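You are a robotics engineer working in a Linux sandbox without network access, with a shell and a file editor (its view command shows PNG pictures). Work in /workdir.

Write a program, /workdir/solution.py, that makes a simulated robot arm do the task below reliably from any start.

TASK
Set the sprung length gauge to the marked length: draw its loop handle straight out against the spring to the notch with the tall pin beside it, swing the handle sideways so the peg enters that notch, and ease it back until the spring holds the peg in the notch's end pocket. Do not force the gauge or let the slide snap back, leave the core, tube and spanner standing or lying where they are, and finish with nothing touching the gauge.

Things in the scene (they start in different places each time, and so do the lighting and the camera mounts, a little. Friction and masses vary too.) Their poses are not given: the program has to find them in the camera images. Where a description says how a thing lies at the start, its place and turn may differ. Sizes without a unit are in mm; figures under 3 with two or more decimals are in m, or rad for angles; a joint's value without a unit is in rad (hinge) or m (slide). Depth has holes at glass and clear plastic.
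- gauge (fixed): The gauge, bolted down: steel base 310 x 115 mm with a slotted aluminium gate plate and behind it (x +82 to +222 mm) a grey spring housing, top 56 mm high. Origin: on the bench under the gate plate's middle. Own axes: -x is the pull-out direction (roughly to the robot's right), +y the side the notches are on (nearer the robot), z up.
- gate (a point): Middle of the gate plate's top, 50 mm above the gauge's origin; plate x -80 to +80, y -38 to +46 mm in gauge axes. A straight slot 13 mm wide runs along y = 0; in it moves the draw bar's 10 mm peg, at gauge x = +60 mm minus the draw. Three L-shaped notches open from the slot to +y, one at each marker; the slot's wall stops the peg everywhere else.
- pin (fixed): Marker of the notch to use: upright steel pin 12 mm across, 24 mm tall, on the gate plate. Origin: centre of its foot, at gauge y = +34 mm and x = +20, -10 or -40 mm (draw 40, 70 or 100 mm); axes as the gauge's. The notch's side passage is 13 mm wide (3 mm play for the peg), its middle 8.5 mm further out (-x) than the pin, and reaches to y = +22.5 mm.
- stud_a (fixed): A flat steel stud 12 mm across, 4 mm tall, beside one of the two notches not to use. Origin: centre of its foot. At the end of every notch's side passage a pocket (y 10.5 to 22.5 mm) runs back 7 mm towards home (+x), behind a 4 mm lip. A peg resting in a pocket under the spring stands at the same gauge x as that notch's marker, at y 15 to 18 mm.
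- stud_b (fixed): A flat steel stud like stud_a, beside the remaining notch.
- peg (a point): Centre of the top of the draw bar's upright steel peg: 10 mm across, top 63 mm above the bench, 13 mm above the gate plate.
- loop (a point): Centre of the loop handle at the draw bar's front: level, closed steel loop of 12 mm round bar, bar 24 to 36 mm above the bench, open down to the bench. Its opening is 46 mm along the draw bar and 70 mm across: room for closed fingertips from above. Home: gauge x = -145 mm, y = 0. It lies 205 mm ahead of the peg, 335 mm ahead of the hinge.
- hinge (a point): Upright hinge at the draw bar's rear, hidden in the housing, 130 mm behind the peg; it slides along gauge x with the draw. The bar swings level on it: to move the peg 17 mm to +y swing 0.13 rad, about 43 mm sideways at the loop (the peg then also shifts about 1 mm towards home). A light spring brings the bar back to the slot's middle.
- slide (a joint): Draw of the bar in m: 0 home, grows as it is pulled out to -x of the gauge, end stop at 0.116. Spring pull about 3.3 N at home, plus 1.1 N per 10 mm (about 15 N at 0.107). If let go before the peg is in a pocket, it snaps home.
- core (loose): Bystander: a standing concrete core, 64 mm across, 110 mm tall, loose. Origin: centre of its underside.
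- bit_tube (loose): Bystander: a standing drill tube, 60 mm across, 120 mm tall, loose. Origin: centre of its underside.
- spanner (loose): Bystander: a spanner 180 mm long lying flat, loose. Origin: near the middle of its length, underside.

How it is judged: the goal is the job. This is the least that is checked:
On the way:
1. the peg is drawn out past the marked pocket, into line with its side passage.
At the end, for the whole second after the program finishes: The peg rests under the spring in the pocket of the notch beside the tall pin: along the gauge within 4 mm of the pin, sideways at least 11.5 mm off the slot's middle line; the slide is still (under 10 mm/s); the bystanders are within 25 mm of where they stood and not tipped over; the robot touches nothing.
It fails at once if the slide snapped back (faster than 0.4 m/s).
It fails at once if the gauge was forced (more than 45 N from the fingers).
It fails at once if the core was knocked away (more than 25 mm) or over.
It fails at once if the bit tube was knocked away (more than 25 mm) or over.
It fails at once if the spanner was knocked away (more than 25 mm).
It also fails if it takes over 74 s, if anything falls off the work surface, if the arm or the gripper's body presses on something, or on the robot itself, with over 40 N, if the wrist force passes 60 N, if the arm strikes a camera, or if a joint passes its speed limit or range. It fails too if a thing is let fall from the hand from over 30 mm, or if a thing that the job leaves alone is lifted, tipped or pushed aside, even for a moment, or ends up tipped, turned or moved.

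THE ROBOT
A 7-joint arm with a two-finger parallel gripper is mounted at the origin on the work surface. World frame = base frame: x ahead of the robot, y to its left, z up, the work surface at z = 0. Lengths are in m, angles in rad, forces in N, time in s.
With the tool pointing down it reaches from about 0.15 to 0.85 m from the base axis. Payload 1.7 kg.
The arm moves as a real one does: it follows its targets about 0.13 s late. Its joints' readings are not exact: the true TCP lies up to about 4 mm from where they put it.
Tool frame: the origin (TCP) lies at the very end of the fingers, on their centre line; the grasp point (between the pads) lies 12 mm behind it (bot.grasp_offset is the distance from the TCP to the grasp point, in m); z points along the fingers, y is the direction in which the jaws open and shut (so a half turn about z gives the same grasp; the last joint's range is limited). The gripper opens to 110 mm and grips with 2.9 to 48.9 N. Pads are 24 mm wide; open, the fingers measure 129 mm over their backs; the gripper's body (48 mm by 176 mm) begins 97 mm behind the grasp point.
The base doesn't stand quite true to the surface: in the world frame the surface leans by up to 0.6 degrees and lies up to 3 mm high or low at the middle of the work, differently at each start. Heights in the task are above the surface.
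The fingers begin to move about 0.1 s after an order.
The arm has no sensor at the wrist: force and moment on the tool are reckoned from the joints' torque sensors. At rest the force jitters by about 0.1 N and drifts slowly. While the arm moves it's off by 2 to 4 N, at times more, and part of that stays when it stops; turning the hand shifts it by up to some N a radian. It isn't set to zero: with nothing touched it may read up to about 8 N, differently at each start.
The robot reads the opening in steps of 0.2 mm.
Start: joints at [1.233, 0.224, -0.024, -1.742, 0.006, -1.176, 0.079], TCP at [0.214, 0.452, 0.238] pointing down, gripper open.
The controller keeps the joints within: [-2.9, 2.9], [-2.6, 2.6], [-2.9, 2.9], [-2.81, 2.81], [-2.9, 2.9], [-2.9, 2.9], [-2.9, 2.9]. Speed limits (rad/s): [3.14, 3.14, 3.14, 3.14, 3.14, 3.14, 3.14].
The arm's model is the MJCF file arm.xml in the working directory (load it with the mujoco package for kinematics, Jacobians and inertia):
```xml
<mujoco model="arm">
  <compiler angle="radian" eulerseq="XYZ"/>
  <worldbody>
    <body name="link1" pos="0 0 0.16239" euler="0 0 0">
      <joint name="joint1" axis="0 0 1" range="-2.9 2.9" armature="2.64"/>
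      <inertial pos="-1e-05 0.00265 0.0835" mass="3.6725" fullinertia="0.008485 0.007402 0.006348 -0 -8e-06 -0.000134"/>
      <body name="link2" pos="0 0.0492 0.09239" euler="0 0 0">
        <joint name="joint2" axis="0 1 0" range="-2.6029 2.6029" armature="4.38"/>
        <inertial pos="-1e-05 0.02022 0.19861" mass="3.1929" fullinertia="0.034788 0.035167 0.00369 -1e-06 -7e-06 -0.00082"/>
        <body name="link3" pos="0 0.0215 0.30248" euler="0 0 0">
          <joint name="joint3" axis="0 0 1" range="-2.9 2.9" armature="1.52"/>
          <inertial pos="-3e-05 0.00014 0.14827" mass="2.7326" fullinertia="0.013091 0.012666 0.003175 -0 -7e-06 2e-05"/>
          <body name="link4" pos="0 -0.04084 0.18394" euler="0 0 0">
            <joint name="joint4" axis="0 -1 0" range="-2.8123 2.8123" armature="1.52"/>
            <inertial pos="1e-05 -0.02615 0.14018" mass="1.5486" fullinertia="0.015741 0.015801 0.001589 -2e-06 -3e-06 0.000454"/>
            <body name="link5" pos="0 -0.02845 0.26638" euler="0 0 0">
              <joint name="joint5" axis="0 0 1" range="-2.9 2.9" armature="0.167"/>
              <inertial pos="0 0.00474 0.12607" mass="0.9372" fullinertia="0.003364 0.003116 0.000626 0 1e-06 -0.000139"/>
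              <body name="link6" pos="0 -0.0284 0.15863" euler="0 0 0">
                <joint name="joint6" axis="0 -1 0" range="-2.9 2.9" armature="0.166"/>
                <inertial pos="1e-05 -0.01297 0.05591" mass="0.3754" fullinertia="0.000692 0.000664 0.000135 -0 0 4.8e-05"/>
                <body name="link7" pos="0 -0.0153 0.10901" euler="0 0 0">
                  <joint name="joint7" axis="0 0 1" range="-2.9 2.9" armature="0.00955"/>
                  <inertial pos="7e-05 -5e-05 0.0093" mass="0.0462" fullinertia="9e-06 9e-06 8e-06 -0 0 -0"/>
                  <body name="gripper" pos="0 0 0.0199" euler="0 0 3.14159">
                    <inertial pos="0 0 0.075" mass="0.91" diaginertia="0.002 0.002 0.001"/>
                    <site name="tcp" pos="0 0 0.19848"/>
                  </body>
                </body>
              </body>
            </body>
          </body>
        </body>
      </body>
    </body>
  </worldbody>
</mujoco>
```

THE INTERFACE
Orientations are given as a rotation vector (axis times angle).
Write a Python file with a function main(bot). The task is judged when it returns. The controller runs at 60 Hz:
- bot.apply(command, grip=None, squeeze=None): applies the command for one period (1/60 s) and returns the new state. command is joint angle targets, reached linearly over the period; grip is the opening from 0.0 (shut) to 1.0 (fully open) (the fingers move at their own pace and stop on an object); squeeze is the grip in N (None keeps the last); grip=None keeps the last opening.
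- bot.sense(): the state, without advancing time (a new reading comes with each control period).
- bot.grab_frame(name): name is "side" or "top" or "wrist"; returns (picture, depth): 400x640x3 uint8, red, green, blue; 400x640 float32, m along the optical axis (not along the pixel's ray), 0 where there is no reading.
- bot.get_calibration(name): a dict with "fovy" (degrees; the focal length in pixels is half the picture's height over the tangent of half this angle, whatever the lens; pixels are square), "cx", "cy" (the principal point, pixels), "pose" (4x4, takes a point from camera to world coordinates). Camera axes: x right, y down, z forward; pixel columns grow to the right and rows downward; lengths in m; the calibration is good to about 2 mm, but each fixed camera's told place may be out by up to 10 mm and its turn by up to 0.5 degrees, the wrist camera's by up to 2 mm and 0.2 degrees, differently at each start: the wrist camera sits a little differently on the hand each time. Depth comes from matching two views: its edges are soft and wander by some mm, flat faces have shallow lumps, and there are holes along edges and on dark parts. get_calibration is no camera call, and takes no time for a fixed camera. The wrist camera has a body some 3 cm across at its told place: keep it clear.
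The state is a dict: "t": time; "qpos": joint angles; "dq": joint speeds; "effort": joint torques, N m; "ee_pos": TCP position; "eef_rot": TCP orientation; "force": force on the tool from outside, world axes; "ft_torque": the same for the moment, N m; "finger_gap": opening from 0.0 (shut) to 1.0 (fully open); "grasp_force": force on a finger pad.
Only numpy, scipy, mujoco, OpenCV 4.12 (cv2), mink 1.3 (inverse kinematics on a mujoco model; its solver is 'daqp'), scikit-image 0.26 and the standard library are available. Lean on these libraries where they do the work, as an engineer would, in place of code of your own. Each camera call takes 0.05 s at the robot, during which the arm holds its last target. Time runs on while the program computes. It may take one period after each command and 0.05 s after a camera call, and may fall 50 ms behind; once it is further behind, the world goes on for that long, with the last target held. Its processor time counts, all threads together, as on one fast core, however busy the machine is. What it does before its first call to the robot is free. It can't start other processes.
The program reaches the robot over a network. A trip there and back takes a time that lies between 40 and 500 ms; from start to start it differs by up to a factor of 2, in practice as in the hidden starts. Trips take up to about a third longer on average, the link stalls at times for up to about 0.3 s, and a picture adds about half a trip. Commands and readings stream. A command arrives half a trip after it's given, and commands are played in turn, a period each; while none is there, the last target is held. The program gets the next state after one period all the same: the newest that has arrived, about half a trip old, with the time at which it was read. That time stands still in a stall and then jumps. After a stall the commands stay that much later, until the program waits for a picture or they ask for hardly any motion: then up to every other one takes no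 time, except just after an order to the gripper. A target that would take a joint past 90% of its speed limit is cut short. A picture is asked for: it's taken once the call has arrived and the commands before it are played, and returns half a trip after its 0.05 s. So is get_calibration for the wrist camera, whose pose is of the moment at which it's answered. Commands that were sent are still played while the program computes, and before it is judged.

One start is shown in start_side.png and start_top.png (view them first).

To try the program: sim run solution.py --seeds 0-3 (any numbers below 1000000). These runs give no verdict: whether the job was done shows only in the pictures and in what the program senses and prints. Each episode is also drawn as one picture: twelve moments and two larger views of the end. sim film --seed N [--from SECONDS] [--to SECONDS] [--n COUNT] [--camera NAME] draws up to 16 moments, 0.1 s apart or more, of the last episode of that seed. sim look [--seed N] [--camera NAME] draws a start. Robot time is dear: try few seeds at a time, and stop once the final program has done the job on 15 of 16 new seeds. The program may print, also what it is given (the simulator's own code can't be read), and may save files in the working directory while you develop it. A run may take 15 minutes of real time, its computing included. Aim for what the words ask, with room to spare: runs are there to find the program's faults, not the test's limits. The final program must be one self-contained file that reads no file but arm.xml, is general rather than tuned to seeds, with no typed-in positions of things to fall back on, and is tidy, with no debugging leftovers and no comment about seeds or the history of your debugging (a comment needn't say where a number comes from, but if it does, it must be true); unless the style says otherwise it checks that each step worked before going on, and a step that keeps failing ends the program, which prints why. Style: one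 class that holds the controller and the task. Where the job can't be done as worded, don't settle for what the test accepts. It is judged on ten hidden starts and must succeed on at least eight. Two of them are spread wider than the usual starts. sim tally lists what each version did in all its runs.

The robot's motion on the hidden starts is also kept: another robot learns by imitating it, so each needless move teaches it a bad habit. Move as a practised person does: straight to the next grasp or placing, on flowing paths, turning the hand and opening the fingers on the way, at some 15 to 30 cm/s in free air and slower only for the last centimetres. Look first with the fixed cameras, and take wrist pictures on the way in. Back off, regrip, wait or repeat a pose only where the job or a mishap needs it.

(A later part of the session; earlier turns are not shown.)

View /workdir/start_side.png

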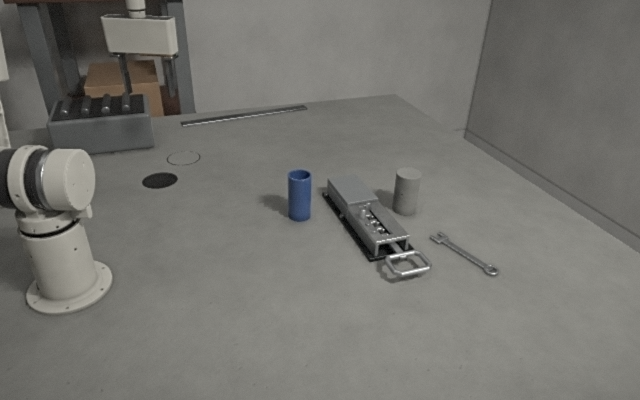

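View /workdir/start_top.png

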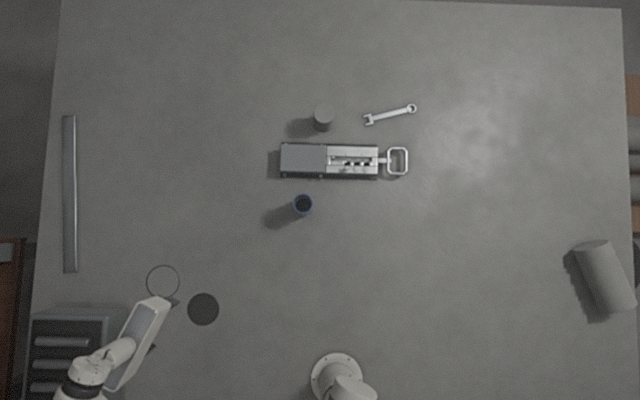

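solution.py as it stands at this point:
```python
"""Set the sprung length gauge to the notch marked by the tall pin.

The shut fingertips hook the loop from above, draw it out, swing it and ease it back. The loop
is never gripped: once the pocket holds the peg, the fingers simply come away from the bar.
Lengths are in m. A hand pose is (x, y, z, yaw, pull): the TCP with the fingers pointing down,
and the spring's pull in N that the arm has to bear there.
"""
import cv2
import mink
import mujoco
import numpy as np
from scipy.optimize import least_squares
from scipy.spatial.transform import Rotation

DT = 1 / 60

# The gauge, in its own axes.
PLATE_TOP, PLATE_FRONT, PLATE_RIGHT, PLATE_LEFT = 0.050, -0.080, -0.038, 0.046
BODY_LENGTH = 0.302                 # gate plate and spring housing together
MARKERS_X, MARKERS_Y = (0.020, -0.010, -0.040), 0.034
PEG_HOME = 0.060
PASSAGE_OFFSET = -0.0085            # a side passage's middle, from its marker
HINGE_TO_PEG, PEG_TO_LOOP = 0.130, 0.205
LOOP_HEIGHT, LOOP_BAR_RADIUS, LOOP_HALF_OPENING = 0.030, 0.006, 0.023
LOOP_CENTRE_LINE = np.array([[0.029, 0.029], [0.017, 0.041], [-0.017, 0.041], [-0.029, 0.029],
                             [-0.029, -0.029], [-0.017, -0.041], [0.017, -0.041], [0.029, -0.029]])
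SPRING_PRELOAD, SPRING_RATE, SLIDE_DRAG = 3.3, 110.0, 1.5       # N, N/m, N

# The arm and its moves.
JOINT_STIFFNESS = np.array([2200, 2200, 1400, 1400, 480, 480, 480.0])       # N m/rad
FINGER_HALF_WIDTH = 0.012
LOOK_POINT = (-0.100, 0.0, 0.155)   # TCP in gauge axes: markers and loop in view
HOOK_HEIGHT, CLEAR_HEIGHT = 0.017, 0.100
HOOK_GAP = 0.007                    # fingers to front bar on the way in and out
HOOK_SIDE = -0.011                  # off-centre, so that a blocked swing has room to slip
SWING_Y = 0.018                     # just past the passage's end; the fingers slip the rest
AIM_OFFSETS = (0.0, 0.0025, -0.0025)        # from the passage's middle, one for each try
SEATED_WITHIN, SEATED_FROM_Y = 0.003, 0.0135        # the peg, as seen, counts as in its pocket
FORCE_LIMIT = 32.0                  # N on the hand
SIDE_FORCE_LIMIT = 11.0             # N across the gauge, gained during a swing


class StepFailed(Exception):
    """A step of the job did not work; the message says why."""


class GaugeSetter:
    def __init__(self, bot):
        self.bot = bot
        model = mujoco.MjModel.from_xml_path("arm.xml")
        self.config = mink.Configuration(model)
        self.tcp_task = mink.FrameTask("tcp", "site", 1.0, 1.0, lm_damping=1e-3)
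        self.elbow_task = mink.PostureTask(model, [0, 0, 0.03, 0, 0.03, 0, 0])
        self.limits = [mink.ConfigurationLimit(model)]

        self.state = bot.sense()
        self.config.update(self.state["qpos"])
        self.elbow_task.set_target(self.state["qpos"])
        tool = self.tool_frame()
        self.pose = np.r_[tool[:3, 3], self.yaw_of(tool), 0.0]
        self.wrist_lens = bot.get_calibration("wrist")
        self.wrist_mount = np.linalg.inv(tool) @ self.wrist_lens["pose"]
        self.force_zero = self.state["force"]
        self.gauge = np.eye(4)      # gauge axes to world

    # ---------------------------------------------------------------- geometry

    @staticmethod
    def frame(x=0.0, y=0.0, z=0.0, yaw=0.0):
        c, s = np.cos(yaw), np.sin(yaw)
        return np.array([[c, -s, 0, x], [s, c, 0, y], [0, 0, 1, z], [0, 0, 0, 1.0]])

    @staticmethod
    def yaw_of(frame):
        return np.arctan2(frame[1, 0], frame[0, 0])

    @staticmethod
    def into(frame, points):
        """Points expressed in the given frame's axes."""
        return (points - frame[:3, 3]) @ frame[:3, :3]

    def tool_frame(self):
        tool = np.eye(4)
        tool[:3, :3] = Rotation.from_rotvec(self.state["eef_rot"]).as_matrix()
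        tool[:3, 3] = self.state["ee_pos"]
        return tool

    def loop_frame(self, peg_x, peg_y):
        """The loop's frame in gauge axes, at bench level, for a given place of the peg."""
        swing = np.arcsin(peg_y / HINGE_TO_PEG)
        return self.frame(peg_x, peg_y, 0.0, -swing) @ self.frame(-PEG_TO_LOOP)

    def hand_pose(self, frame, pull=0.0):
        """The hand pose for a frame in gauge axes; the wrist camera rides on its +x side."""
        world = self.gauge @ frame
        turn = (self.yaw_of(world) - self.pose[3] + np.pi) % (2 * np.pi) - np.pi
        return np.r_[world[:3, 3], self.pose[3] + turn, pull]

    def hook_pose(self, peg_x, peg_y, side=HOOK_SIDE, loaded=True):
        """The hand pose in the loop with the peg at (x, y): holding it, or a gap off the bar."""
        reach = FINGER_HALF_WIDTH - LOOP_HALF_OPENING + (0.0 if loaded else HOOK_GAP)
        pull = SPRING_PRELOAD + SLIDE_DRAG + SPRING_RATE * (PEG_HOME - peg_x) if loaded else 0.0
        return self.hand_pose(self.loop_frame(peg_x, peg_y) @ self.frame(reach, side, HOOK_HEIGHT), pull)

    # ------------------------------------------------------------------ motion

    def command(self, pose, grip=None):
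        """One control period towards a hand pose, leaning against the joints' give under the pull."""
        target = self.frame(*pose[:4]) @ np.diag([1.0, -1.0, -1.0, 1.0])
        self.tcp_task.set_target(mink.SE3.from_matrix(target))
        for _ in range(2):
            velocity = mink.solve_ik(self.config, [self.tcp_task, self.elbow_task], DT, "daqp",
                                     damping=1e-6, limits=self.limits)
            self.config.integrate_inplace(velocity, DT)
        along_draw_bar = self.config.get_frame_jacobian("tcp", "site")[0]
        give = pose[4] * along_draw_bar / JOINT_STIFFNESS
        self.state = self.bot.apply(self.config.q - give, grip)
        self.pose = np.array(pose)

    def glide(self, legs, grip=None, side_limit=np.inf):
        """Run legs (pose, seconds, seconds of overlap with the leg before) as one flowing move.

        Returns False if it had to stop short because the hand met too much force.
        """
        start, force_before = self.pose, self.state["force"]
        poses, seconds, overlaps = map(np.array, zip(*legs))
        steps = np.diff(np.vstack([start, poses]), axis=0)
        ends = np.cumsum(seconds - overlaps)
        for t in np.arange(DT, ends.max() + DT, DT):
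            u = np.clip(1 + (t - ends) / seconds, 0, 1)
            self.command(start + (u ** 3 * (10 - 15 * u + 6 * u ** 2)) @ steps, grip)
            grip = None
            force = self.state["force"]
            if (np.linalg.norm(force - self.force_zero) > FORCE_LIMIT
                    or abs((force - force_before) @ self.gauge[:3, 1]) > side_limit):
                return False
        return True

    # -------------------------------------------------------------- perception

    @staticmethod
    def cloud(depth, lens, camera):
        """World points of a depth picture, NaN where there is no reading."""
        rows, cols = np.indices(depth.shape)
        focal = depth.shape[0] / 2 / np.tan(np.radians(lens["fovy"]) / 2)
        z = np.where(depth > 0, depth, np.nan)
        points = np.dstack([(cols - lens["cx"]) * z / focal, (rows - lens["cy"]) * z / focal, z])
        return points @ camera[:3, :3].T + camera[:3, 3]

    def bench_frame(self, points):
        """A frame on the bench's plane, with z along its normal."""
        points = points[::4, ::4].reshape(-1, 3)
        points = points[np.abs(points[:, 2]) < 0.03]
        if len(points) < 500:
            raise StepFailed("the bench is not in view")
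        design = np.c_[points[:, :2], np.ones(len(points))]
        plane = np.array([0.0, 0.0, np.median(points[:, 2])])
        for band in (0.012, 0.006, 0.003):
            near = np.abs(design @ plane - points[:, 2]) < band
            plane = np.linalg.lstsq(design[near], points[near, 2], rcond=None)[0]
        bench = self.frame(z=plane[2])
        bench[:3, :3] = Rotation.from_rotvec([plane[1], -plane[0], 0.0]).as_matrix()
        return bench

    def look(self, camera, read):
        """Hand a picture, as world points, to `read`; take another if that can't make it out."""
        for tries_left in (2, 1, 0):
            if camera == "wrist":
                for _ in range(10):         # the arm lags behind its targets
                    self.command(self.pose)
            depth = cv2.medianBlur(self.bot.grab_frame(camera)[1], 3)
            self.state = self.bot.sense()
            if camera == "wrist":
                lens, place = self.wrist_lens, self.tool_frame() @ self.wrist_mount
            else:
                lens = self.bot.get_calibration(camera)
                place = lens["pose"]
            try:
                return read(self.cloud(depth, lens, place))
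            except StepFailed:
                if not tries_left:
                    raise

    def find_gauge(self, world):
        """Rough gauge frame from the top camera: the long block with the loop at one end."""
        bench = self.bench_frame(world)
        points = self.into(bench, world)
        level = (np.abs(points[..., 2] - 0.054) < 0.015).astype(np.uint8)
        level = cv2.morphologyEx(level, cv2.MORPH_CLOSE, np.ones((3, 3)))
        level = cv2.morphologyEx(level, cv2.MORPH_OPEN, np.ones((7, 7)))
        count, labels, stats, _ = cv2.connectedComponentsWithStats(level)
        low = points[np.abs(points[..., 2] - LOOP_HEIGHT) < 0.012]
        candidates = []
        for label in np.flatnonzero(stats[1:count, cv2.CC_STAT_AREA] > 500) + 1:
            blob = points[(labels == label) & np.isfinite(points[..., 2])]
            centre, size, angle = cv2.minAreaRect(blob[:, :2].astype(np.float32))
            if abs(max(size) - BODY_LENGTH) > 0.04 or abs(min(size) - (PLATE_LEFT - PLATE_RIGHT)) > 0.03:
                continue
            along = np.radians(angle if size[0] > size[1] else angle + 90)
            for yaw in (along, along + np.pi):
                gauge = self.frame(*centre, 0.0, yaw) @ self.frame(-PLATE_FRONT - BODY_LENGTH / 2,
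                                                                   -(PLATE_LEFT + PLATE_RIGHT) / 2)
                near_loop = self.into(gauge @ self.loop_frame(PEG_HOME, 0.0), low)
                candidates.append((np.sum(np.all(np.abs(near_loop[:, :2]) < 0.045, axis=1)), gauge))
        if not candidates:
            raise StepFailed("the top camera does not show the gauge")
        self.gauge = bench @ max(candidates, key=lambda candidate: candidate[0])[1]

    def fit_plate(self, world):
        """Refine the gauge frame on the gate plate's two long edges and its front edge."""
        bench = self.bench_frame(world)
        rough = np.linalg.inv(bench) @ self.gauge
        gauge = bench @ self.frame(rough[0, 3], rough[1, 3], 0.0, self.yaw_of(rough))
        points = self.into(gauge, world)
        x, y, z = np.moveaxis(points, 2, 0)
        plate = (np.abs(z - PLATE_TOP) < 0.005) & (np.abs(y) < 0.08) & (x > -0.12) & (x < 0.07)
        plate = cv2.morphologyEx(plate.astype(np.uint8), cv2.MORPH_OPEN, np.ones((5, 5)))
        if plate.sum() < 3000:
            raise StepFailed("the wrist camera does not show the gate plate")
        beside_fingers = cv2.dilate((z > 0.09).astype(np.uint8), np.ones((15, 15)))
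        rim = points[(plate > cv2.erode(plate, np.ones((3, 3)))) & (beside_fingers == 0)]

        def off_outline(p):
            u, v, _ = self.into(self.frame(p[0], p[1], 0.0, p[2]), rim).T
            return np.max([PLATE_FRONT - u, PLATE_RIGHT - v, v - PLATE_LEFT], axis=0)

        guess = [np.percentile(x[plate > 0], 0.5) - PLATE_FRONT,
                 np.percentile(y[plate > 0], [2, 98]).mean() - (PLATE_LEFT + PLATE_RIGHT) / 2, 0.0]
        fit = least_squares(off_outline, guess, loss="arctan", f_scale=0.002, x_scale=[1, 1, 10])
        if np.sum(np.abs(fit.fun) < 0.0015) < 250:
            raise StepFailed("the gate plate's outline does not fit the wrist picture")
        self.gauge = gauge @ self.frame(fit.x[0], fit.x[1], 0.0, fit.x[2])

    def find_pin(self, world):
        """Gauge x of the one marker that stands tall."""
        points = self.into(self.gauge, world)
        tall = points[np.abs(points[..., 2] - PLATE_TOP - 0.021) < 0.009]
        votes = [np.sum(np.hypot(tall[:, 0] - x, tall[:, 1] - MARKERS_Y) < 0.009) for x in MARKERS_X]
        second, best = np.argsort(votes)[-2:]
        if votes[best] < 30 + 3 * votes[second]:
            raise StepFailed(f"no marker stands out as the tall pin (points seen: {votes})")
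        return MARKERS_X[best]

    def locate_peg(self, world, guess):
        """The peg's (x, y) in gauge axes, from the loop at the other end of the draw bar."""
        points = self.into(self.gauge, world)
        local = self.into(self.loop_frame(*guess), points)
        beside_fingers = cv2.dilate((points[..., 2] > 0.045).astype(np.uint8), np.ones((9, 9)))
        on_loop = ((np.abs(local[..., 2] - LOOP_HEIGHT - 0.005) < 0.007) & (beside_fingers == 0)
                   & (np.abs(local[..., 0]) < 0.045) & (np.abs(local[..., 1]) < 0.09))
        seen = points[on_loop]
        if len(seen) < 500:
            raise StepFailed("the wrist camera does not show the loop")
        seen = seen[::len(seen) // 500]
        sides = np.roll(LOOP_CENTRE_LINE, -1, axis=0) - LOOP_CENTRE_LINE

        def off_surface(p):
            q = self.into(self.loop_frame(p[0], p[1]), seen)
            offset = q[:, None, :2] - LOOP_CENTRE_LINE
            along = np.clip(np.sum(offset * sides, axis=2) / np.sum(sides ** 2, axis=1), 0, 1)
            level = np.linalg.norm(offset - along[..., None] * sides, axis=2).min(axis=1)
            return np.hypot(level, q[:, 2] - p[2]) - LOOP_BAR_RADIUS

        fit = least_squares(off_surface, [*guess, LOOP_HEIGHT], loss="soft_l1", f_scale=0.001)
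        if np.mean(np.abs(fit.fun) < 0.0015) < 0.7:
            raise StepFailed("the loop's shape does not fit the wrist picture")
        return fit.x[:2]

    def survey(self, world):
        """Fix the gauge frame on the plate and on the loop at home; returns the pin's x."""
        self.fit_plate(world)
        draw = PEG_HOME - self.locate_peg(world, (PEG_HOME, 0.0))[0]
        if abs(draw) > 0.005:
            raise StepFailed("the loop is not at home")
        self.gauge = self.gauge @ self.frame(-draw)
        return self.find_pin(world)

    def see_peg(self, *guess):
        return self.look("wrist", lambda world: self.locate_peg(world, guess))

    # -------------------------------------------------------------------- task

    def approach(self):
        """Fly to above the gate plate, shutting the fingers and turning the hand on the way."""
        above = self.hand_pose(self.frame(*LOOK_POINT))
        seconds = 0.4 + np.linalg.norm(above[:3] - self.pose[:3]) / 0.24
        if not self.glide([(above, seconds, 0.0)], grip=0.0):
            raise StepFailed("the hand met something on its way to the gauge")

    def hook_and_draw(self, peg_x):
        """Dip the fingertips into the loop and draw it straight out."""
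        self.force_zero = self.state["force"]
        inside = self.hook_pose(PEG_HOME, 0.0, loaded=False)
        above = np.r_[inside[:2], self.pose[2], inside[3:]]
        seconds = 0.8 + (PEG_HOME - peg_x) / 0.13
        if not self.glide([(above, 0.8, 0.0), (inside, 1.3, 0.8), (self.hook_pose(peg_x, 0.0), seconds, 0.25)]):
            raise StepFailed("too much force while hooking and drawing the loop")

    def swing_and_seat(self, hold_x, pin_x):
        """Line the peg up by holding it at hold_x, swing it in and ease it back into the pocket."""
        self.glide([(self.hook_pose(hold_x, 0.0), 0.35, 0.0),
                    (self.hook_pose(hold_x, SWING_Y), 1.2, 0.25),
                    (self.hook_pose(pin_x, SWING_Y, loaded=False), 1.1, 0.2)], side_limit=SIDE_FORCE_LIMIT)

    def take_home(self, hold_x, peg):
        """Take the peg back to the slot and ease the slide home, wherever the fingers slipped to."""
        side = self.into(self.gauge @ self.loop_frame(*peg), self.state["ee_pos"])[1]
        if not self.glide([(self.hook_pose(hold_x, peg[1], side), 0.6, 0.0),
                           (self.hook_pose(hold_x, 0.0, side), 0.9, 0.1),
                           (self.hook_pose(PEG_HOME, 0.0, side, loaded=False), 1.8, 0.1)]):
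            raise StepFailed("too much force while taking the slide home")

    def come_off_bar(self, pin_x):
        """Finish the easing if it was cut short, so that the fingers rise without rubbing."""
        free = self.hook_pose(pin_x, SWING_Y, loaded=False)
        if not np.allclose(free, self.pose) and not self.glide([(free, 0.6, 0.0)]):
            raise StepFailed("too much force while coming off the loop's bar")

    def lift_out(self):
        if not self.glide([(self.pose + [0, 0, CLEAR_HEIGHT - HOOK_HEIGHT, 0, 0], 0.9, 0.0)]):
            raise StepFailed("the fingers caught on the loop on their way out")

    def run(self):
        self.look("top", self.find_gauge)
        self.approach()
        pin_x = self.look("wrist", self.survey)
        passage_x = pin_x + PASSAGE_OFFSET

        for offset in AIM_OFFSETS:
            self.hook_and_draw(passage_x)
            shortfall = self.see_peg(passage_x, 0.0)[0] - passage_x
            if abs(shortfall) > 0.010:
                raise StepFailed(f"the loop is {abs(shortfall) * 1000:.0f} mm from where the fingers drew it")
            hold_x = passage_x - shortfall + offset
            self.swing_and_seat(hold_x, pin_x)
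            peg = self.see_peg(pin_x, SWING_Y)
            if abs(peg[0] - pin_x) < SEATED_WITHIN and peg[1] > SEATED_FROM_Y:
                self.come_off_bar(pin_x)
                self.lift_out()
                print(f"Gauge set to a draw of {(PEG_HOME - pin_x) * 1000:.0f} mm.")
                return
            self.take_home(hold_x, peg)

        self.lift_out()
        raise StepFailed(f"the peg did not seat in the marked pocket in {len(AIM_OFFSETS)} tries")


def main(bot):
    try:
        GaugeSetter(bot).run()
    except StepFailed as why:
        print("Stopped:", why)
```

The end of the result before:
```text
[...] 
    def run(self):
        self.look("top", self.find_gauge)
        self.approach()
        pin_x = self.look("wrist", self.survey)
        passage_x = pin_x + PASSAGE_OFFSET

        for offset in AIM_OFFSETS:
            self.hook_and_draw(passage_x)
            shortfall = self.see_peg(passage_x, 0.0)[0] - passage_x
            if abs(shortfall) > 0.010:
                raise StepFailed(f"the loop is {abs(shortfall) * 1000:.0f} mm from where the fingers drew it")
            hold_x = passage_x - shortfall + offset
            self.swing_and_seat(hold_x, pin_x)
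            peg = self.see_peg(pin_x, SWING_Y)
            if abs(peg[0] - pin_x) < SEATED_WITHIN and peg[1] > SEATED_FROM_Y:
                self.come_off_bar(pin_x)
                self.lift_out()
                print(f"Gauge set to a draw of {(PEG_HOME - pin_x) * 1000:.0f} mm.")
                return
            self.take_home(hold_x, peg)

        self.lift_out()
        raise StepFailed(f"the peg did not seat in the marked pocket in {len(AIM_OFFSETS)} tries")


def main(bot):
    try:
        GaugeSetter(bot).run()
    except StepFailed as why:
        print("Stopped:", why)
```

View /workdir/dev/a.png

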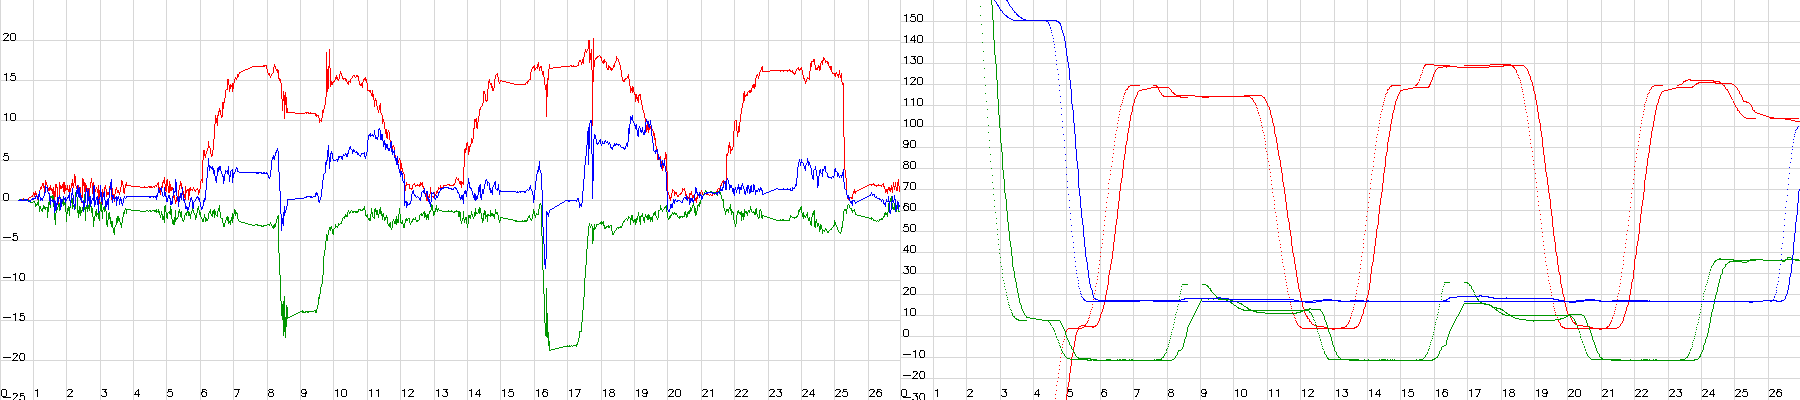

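```bash
cd /workdir; cat > dev/m.py <<'E'
import sys,glob,pickle,time;sys.path.insert(0,'.')
import solution as S
from solution import *
np.set_printoptions(precision=1,suppress=True,linewidth=150)
class B:
    def __init__(s,d):s.d=d
    def sense(s):return s.d['pics'][0][2]
    def get_calibration(s,n):return s.d['cal'][n]
ls=S.least_squares
def L(*a,**k):
    r=ls(*a,**k);print('  n',len(r.fun),'inl %.2f'%np.mean(abs(r.fun)<.0015),end='');return r
S.least_squares=L
ims=[]
for fn in sys.argv[1:]:
    d=pickle.load(open(fn,'rb'));g=GaugeSetter(B(d));P=d['pics'];c=d['cal']['top']
    g.find_gauge(g.cloud(cv2.medianBlur(P[0][1][1],3),c,c['pose']));g0=g.gauge
    def W(i): g.state=P[i][2];return g.cloud(cv2.medianBlur(P[i][1][1],3),g.wrist_lens,g.tool_frame()@g.wrist_mount)
    w=W(1);px=g.survey(w);p=g.into(g.gauge,w);t=p[abs(p[...,2]-.071)<.009]
    a=g.locate_peg(W(2),(px-.0085,0));b=g.locate_peg(W(len(P)-1),(px,.018))
    print('\n',fn,g.gauge[:2,3]*1e3,'%.0f'%np.degrees(g.yaw_of(g.gauge)),'coarse err',g.into(g.gauge,g0[:3,3])*1e3,[int(np.sum(np.hypot(t[:,0]-x,t[:,1]-.034)<.009)) for x in MARKERS_X],'drawn',(a-[px-.0085,0])*1e3,'seat',(b-[px,0])*1e3)
    ims.append(P[1][1][0][:,150:500,::-1])
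ims+=[ims[0]*0]*(-len(ims)%4)
cv2.imwrite('dev/a.png',np.vstack([np.hstack(ims[i:i+4]) for i in range(0,len(ims),4)]))
E
python3 dev/m.py dev/old/r_41358.pkl dev/old/r_41983.pkl dev/old/r_41462.pkl dev/old/r_41729.pkl
```

View /workdir/dev/a.png

```text
  n 1239 inl 0.37  n 521 inl 0.85  n 501 inl 0.89  n 503 inl 0.83
 dev/old/r_41358.pkl [598.5  14.7] 77 coarse err [ 1.9  6.  -4.9] [0, 0, 333] drawn [2.8 0.3] seat [-6.4  6.1]
  n 1091 inl 0.37  n 571 inl 0.86  n 513 inl 0.88  n 514 inl 0.88
 dev/old/r_41983.pkl [582.6 141.5] 94 coarse err [-2.7  2.5  7.6] [289, 0, 0] drawn [ 1.2 -0.2] seat [-0.5 15.2]
  n 1339 inl 0.39  n 530 inl 0.83  n 509 inl 0.88  n 507 inl 0.86
 dev/old/r_41462.pkl [639.1 178.4] 107 coarse err [17.6  4.5  2.6] [0, 0, 363] drawn [ 2.7 -0.1] seat [-0.7 17.4]
  n 1200 inl 0.32  n 520 inl 0.84  n 512 inl 0.89  n 509 inl 0.87
 dev/old/r_41729.pkl [600.3 130.3] 77 coarse err [10.8 -6.8 12.6] [0, 378, 0] drawn [1.8 0.3] seat [-0.8 17.7]
```

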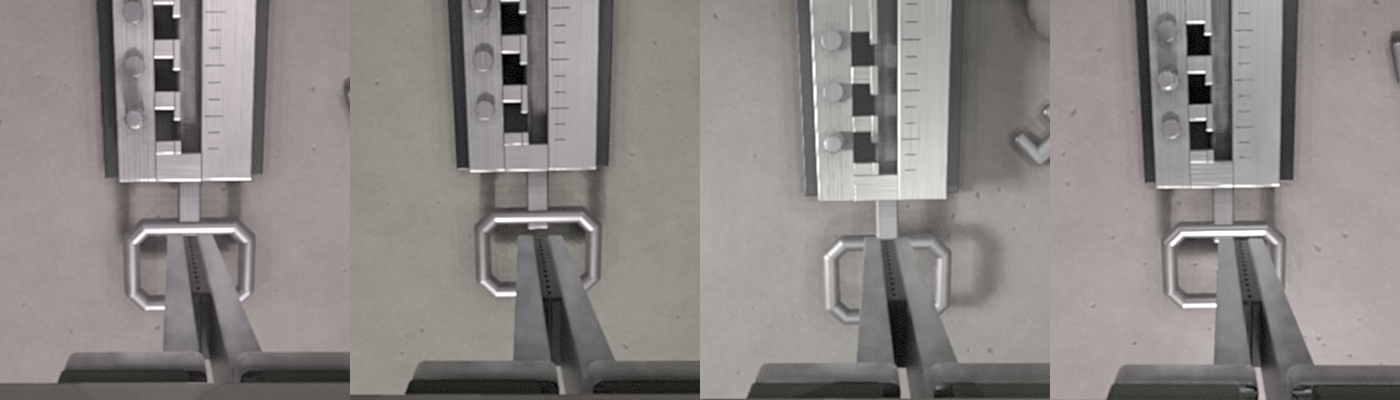

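```bash
cd /workdir; python3 - <<'E'
s=open('solution.py').read()
s=s.replace("(-0.100, 0.0, 0.155)","(-0.072, 0.0, 0.165)").replace("< 0.0015) < 0.7","< 0.0015) < 0.6")
s=s.replace('''class StepFailed(Exception):
    """A step of the job did not work; the message says why."""


class GaugeSetter:
''','''class GaugeSetter:
    """Controller and task. A step that fails raises RuntimeError, saying why."""

''').replace("StepFailed","RuntimeError")
s=s.replace('''print(f"Gauge set to a draw of {(PEG_HOME - pin_x) * 1000:.0f} mm.")''','''print(f"Gauge set: pin at x = {pin_x * 1000:.0f} mm, "
                      f"peg seen at x = {peg[0] * 1000:.1f}, y = {peg[1] * 1000:.1f} mm.")''')
s=s.replace("PLATE_RIGHT","PLATE_MIN_Y").replace("PLATE_LEFT","PLATE_MAX_Y")
s=s.replace('''ease it back into the pocket."""''','''ease it back into the pocket.

        A blocked swing stops short; the picture taken afterwards tells where the peg is.
        """''')
s=s.replace("# just past the passage's end; the fingers slip the rest","# peg y just past the passage's end; the arm gives the rest")
open('solution.py','w').write(s)
E
sim run solution.py --seeds 100-105
```

```text
seed 100: ran (11.55 s, 0.11 s of it while the program computed)
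  peaks (forces smoothed over 0.04 s; joint_speed as a share of its limit): {'wrist_N': 12.57, 'joint_speed': 0.31}
  printed:
    Gauge set: pin at x = -10 mm, peg seen at x = -10.6, y = 15.5 mm.
seed 101: ran (12.49 s, 0.05 s of it while the program computed)
  peaks (forces smoothed over 0.04 s; joint_speed as a share of its limit): {'wrist_N': 9.61, 'joint_speed': 0.37}
  printed:
    Gauge set: pin at x = 20 mm, peg seen at x = 21.3, y = 15.4 mm.
seed 102: ran (11.72 s, 0.05 s of it while the program computed)
  peaks (forces smoothed over 0.04 s; joint_speed as a share of its limit): {'wrist_N': 12.9, 'joint_speed': 0.38}
  printed:
    Gauge set: pin at x = -10 mm, peg seen at x = -9.5, y = 17.1 mm.
seed 103: ran (11.8 s, 0.06 s of it while the program computed)
  peaks (forces smoothed over 0.04 s; joint_speed as a share of its limit): {'wrist_N': 16.17, 'joint_speed': 0.41}
  printed:
    Gauge set: pin at x = -40 mm, peg seen at x = -39.0, y = 16.5 mm.
seed 104: ran (12.13 s)
  peaks (forces smoothed over 0.04 s; joint_speed as a share of its limit): {'wrist_N': 13.72, 'joint_speed': 0.33}
  printed:
    Gauge set: pin at x = -10 mm, peg seen at x = -9.1, y = 17.4 mm.
seed 105: ran (11.22 s, 0.07 s of it while the program computed)
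  peaks (forces smoothed over 0.04 s; joint_speed as a share of its limit): {'wrist_N': 10.42, 'joint_speed': 0.34}
  printed:
    Gauge set: pin at x = 20 mm, peg seen at x = 19.8, y = 16.4 mm.
seed 100 drawn, picture: /workdir/pics/film_25_100.png
seed 101 drawn, picture: /workdir/pics/film_25_101.png
seed 102 drawn, picture: /workdir/pics/film_25_102.png
seed 103 drawn, picture: /workdir/pics/film_25_103.png
seed 104 drawn, picture: /workdir/pics/film_25_104.png
seed 105 drawn, picture: /workdir/pics/film_25_105.png
6 run
```

```bash
cd /workdir; sim run solution.py --seeds 106-115 | grep -v drawn; sim tally; python3 - <<'E'
import cv2,glob,numpy as np
t=[]
for s in range(100,116):
    im=cv2.imread(glob.glob(f'pics/film_*_{s}.png')[0]); c=cv2.resize(im[740:1020,740:1080],None,fx=1.4,fy=1.4,interpolation=cv2.INTER_CUBIC)
    cv2.putText(c,str(s),(5,20),0,.7,(0,255,255),2);t.append(c)
cv2.imwrite('dev/a.png',np.vstack([np.hstack(t[i:i+4]) for i in range(0,16,4)]))
E
```

View /workdir/dev/a.png

```text
seed 106: ran (12.12 s, 0.05 s of it while the program computed)
  peaks (forces smoothed over 0.04 s; joint_speed as a share of its limit): {'wrist_N': 12.76, 'joint_speed': 0.39}
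  printed:
    Gauge set: pin at x = -10 mm, peg seen at x = -9.8, y = 17.5 mm.
seed 107: ran (12.45 s)
  peaks (forces smoothed over 0.04 s; joint_speed as a share of its limit): {'wrist_N': 16.36, 'joint_speed': 0.43}
  printed:
    Gauge set: pin at x = -40 mm, peg seen at x = -40.1, y = 17.0 mm.
seed 108: ran (12.04 s)
  peaks (forces smoothed over 0.04 s; joint_speed as a share of its limit): {'wrist_N': 16.2, 'joint_speed': 0.38}
  printed:
    Gauge set: pin at x = -40 mm, peg seen at x = -40.5, y = 16.9 mm.
seed 109: ran (11.77 s)
  peaks (forces smoothed over 0.04 s; joint_speed as a share of its limit): {'wrist_N': 16.98, 'joint_speed': 0.35}
  printed:
    Gauge set: pin at x = -40 mm, peg seen at x = -41.2, y = 15.7 mm.
seed 110: ran (11.52 s)
  peaks (forces smoothed over 0.04 s; joint_speed as a share of its limit): {'wrist_N': 14.03, 'joint_speed': 0.39}
  printed:
    Gauge set: pin at x = -10 mm, peg seen at x = -10.4, y = 15.2 mm.
seed 111: ran (12.32 s, 0.1 s of it while the program computed)
  peaks (forces smoothed over 0.04 s; joint_speed as a share of its limit): {'wrist_N': 9.48, 'joint_speed': 0.39}
  printed:
    Gauge set: pin at x = 20 mm, peg seen at x = 19.1, y = 15.4 mm.
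seed 112: ran (11.81 s, 0.06 s of it while the program computed)
  peaks (forces smoothed over 0.04 s; joint_speed as a share of its limit): {'wrist_N': 12.67, 'joint_speed': 0.3}
  printed:
    Gauge set: pin at x = -10 mm, peg seen at x = -9.5, y = 15.7 mm.
seed 113: ran (11.76 s, 0.05 s of it while the program computed)
  peaks (forces smoothed over 0.04 s; joint_speed as a share of its limit): {'wrist_N': 9.59, 'joint_speed': 0.37}
  printed:
    Gauge set: pin at x = 20 mm, peg seen at x = 20.0, y = 15.9 mm.
seed 114: ran (12.73 s, 0.07 s of it while the program computed)
  peaks (forces smoothed over 0.04 s; joint_speed as a share of its limit): {'wrist_N': 12.86, 'joint_speed': 0.42}
  printed:
    Gauge set: pin at x = -10 mm, peg seen at x = -11.0, y = 17.6 mm.
seed 115: ran (11.27 s)
  peaks (forces smoothed over 0.04 s; joint_speed as a share of its limit): {'wrist_N': 9.54, 'joint_speed': 0.43}
  printed:
    Gauge set: pin at x = 20 mm, peg seen at x = 19.9, y = 15.7 mm.
10 run
version 1, dev/grab.py: 4 runs, on seeds 0-3; peak wrist force 0 N, highest fall 0 mm, largest shift of a thing to be left alone 0 mm
version 2, dev/e1.py: 2 runs, on seeds 0-1; peak wrist force 1 N, highest fall 0 mm, largest shift of a thing to be left alone 0 mm
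version 3, dev/t.py: 3 runs, on seeds 0-2; peak wrist force 28 N, highest fall 0 mm, largest shift of a thing to be left alone 0 mm
version 4, dev/t.py: 4 runs, on seeds 1-4; peak wrist force 17 N, highest fall 0 mm, largest shift of a thing to be left alone 0 mm
version 5, dev/t.py: 1 runs, on seeds 3; peak wrist force 19 N, highest fall 0 mm, largest shift of a thing to be left alone 0 mm
version 6, dev/t.py: 1 runs, on seeds 4; peak wrist force 24 N, highest fall 0 mm, largest shift of a thing to be left alone 0 mm
version 7, dev/t.py: 1 runs, on seeds 0; peak wrist force 22 N, highest fall 0 mm, largest shift of a thing to be left alone 0 mm
version 8, dev/t.py: 1 runs, on seeds 4; peak wrist force 31 N, highest fall 0 mm, largest shift of a thing to be left alone 0 mm
version 9, dev/t.py: 1 runs, on seeds 0; peak wrist force 22 N, highest fall 0 mm, largest shift of a thing to be left alone 0 mm
version 10, dev/t.py: 1 runs, on seeds 4; peak wrist force 23 N, highest fall 0 mm, largest shift of a thing to be left alone 0 mm
version 11, solution.py as it stands: 16 runs, on seeds 100-115; peak wrist force 17 N, highest fall 0 mm, largest shift of a thing to be left alone 0 mm
```

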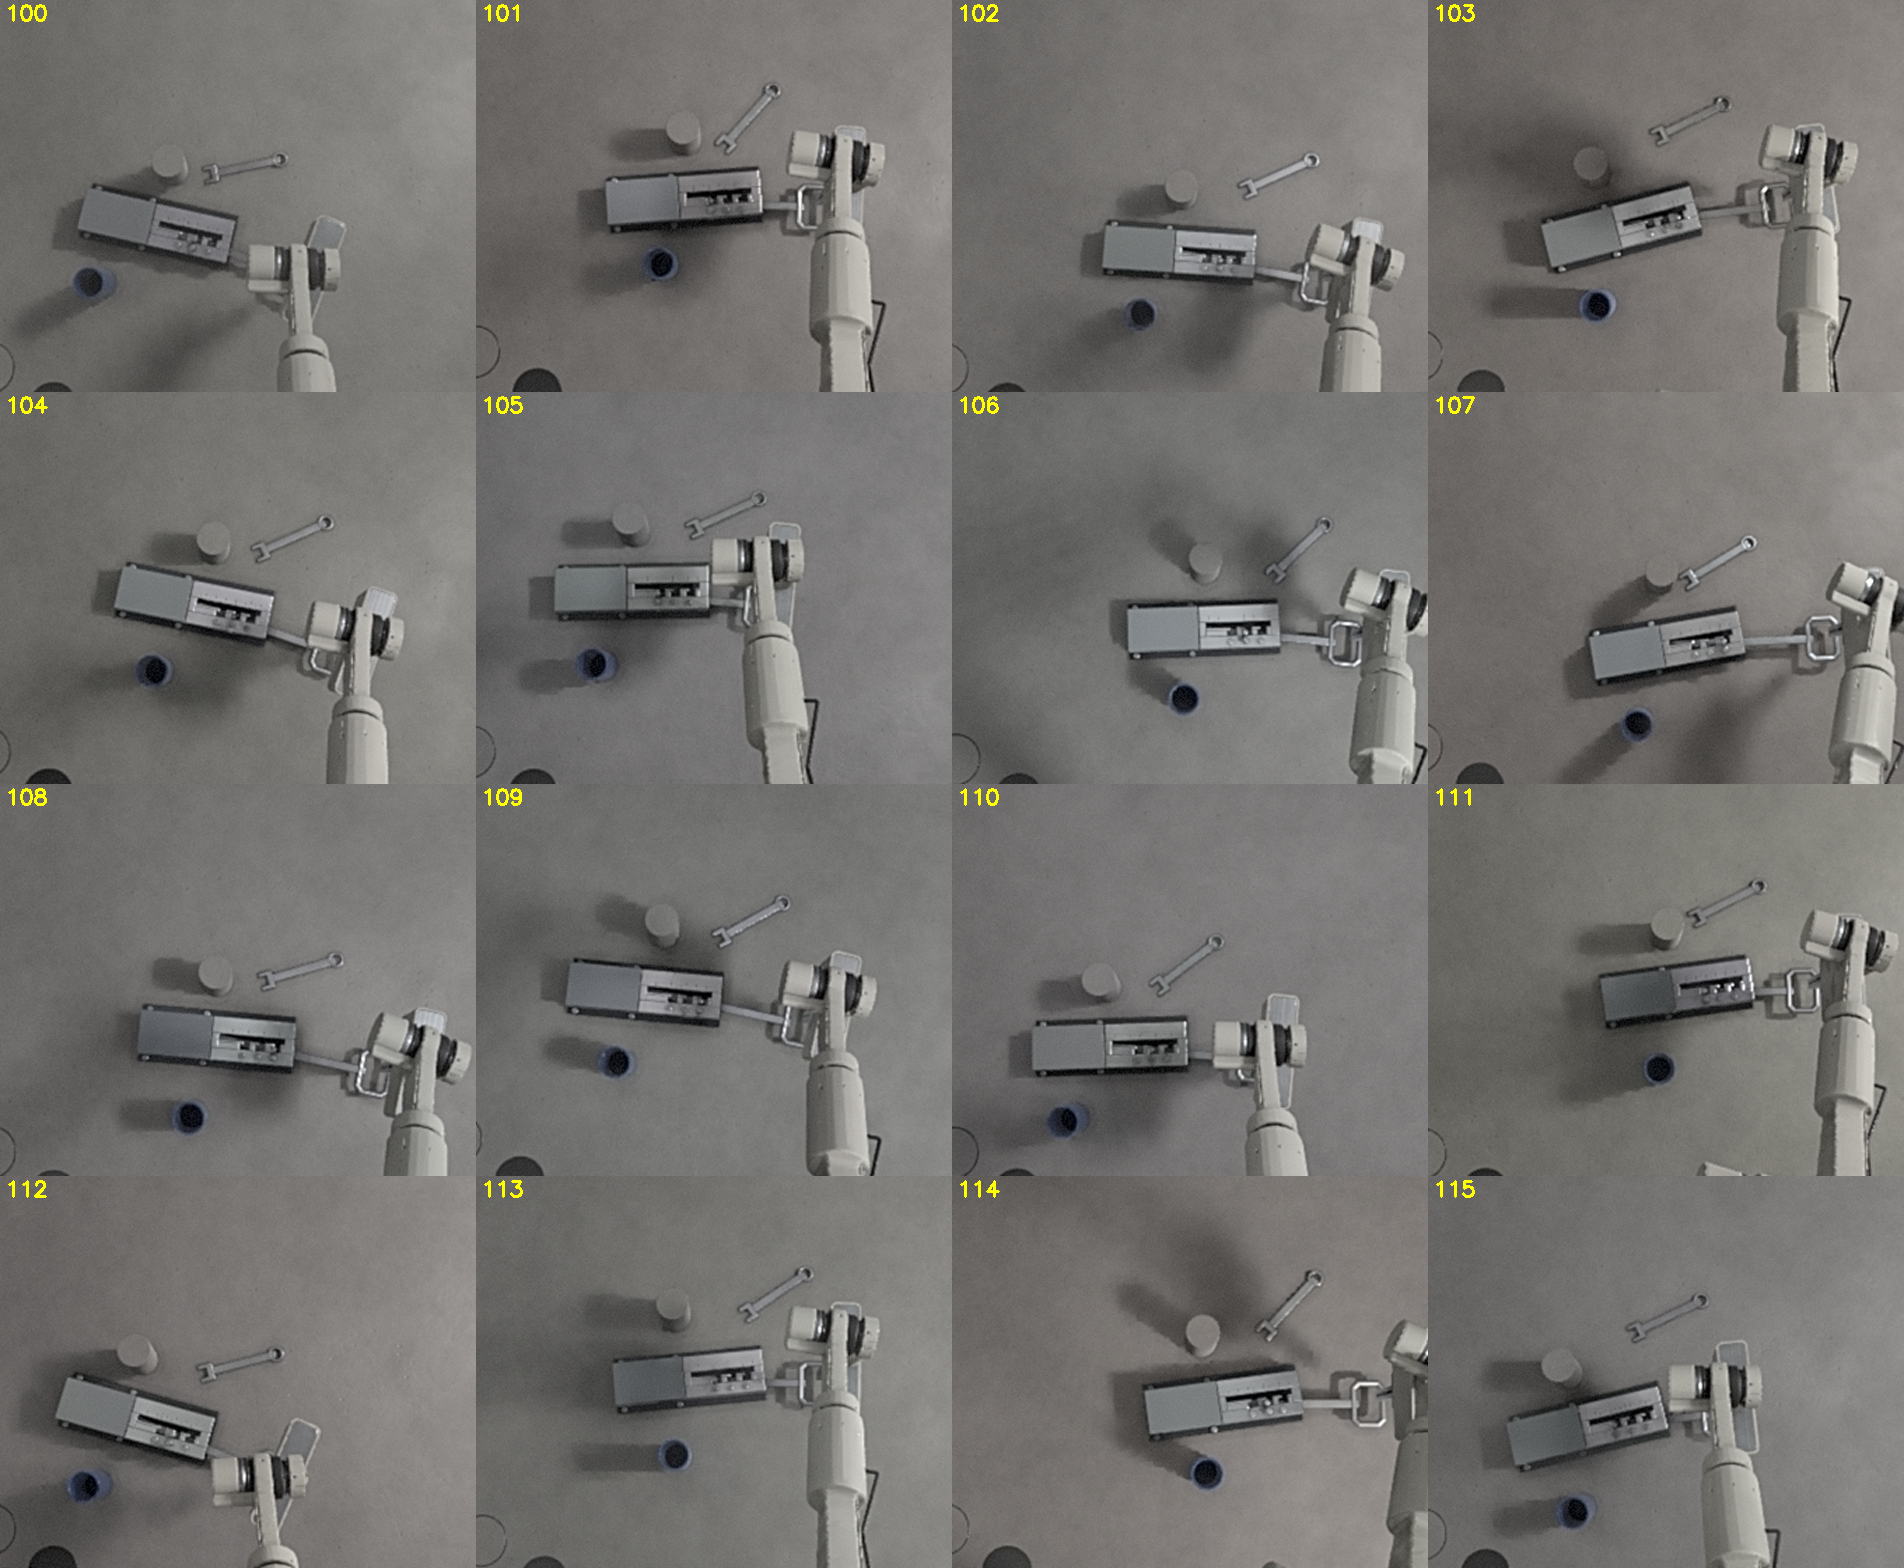

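```bash
cd /workdir; cat > dev/ik.py <<'E'
import sys,pickle,itertools;sys.path.insert(0,'.')
from solution import *
d=pickle.load(open('dev/old/r_41462.pkl','rb'))
class B:
    def __init__(s):s.q=[]
    def sense(s):return d['pics'][0][2]
    def get_calibration(s,n):return d['cal'][n]
    def apply(s,q,g):s.q.append(q);return s.sense()
for x,y,a in itertools.product((.42,.70),(-.12,.26),(55,125)):
    b=B();g=GaugeSetter(b);g.gauge=g.frame(x,y,0,np.radians(a));g.approach();g.hook_and_draw(-.0485)
    e=np.linalg.norm(g.config.get_transform_frame_to_world('tcp','site').translation()-g.pose[:3]);r=np.hypot(*g.pose[:2])
    g.swing_and_seat(-.0485,-.04);g.lift_out();q=np.array(b.q)
    print(x,y,a,'reach %.2f err %.1f mm'%(r,e*1e3),'max|q|',abs(q).max(0).round(1),'max speed %.2f'%(abs(np.diff(q,axis=0)).max()*60))
E
python3 dev/ik.py; awk 'length>120' solution.py; rm -rf __pycache__
```

```text
0.42 -0.12 55 reach 0.44 err 0.0 mm max|q| [1.2 0.4 0.  2.2 0.  1.2 1.8] max speed 1.19
0.42 -0.12 125 reach 0.67 err 0.0 mm max|q| [1.2 0.8 0.  2.1 0.  1.2 2.6] max speed 1.69
0.42 0.26 55 reach 0.28 err 0.0 mm max|q| [1.2 0.3 0.  2.6 0.  1.2 0.7] max speed 0.72
0.42 0.26 125 reach 0.58 err 0.0 mm max|q| [1.2 0.6 0.  1.9 0.  1.2 2. ] max speed 1.78
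0.7 -0.12 55 reach 0.65 err 0.0 mm max|q| [1.2 0.8 0.  1.9 0.  1.2 1.5] max speed 0.89
0.7 -0.12 125 reach 0.92 err 86.6 mm max|q| [1.2 2.5 0.1 2.2 0.1 2.8 2.5] max speed 146.56
0.7 0.26 55 reach 0.56 err 0.0 mm max|q| [1.2 0.7 0.  1.9 0.  1.2 0.8] max speed 0.68
0.7 0.26 125 reach 0.86 err 0.0 mm max|q| [1.2 1.2 0.  1.7 0.  1.3 2.1] max speed 1.32
```

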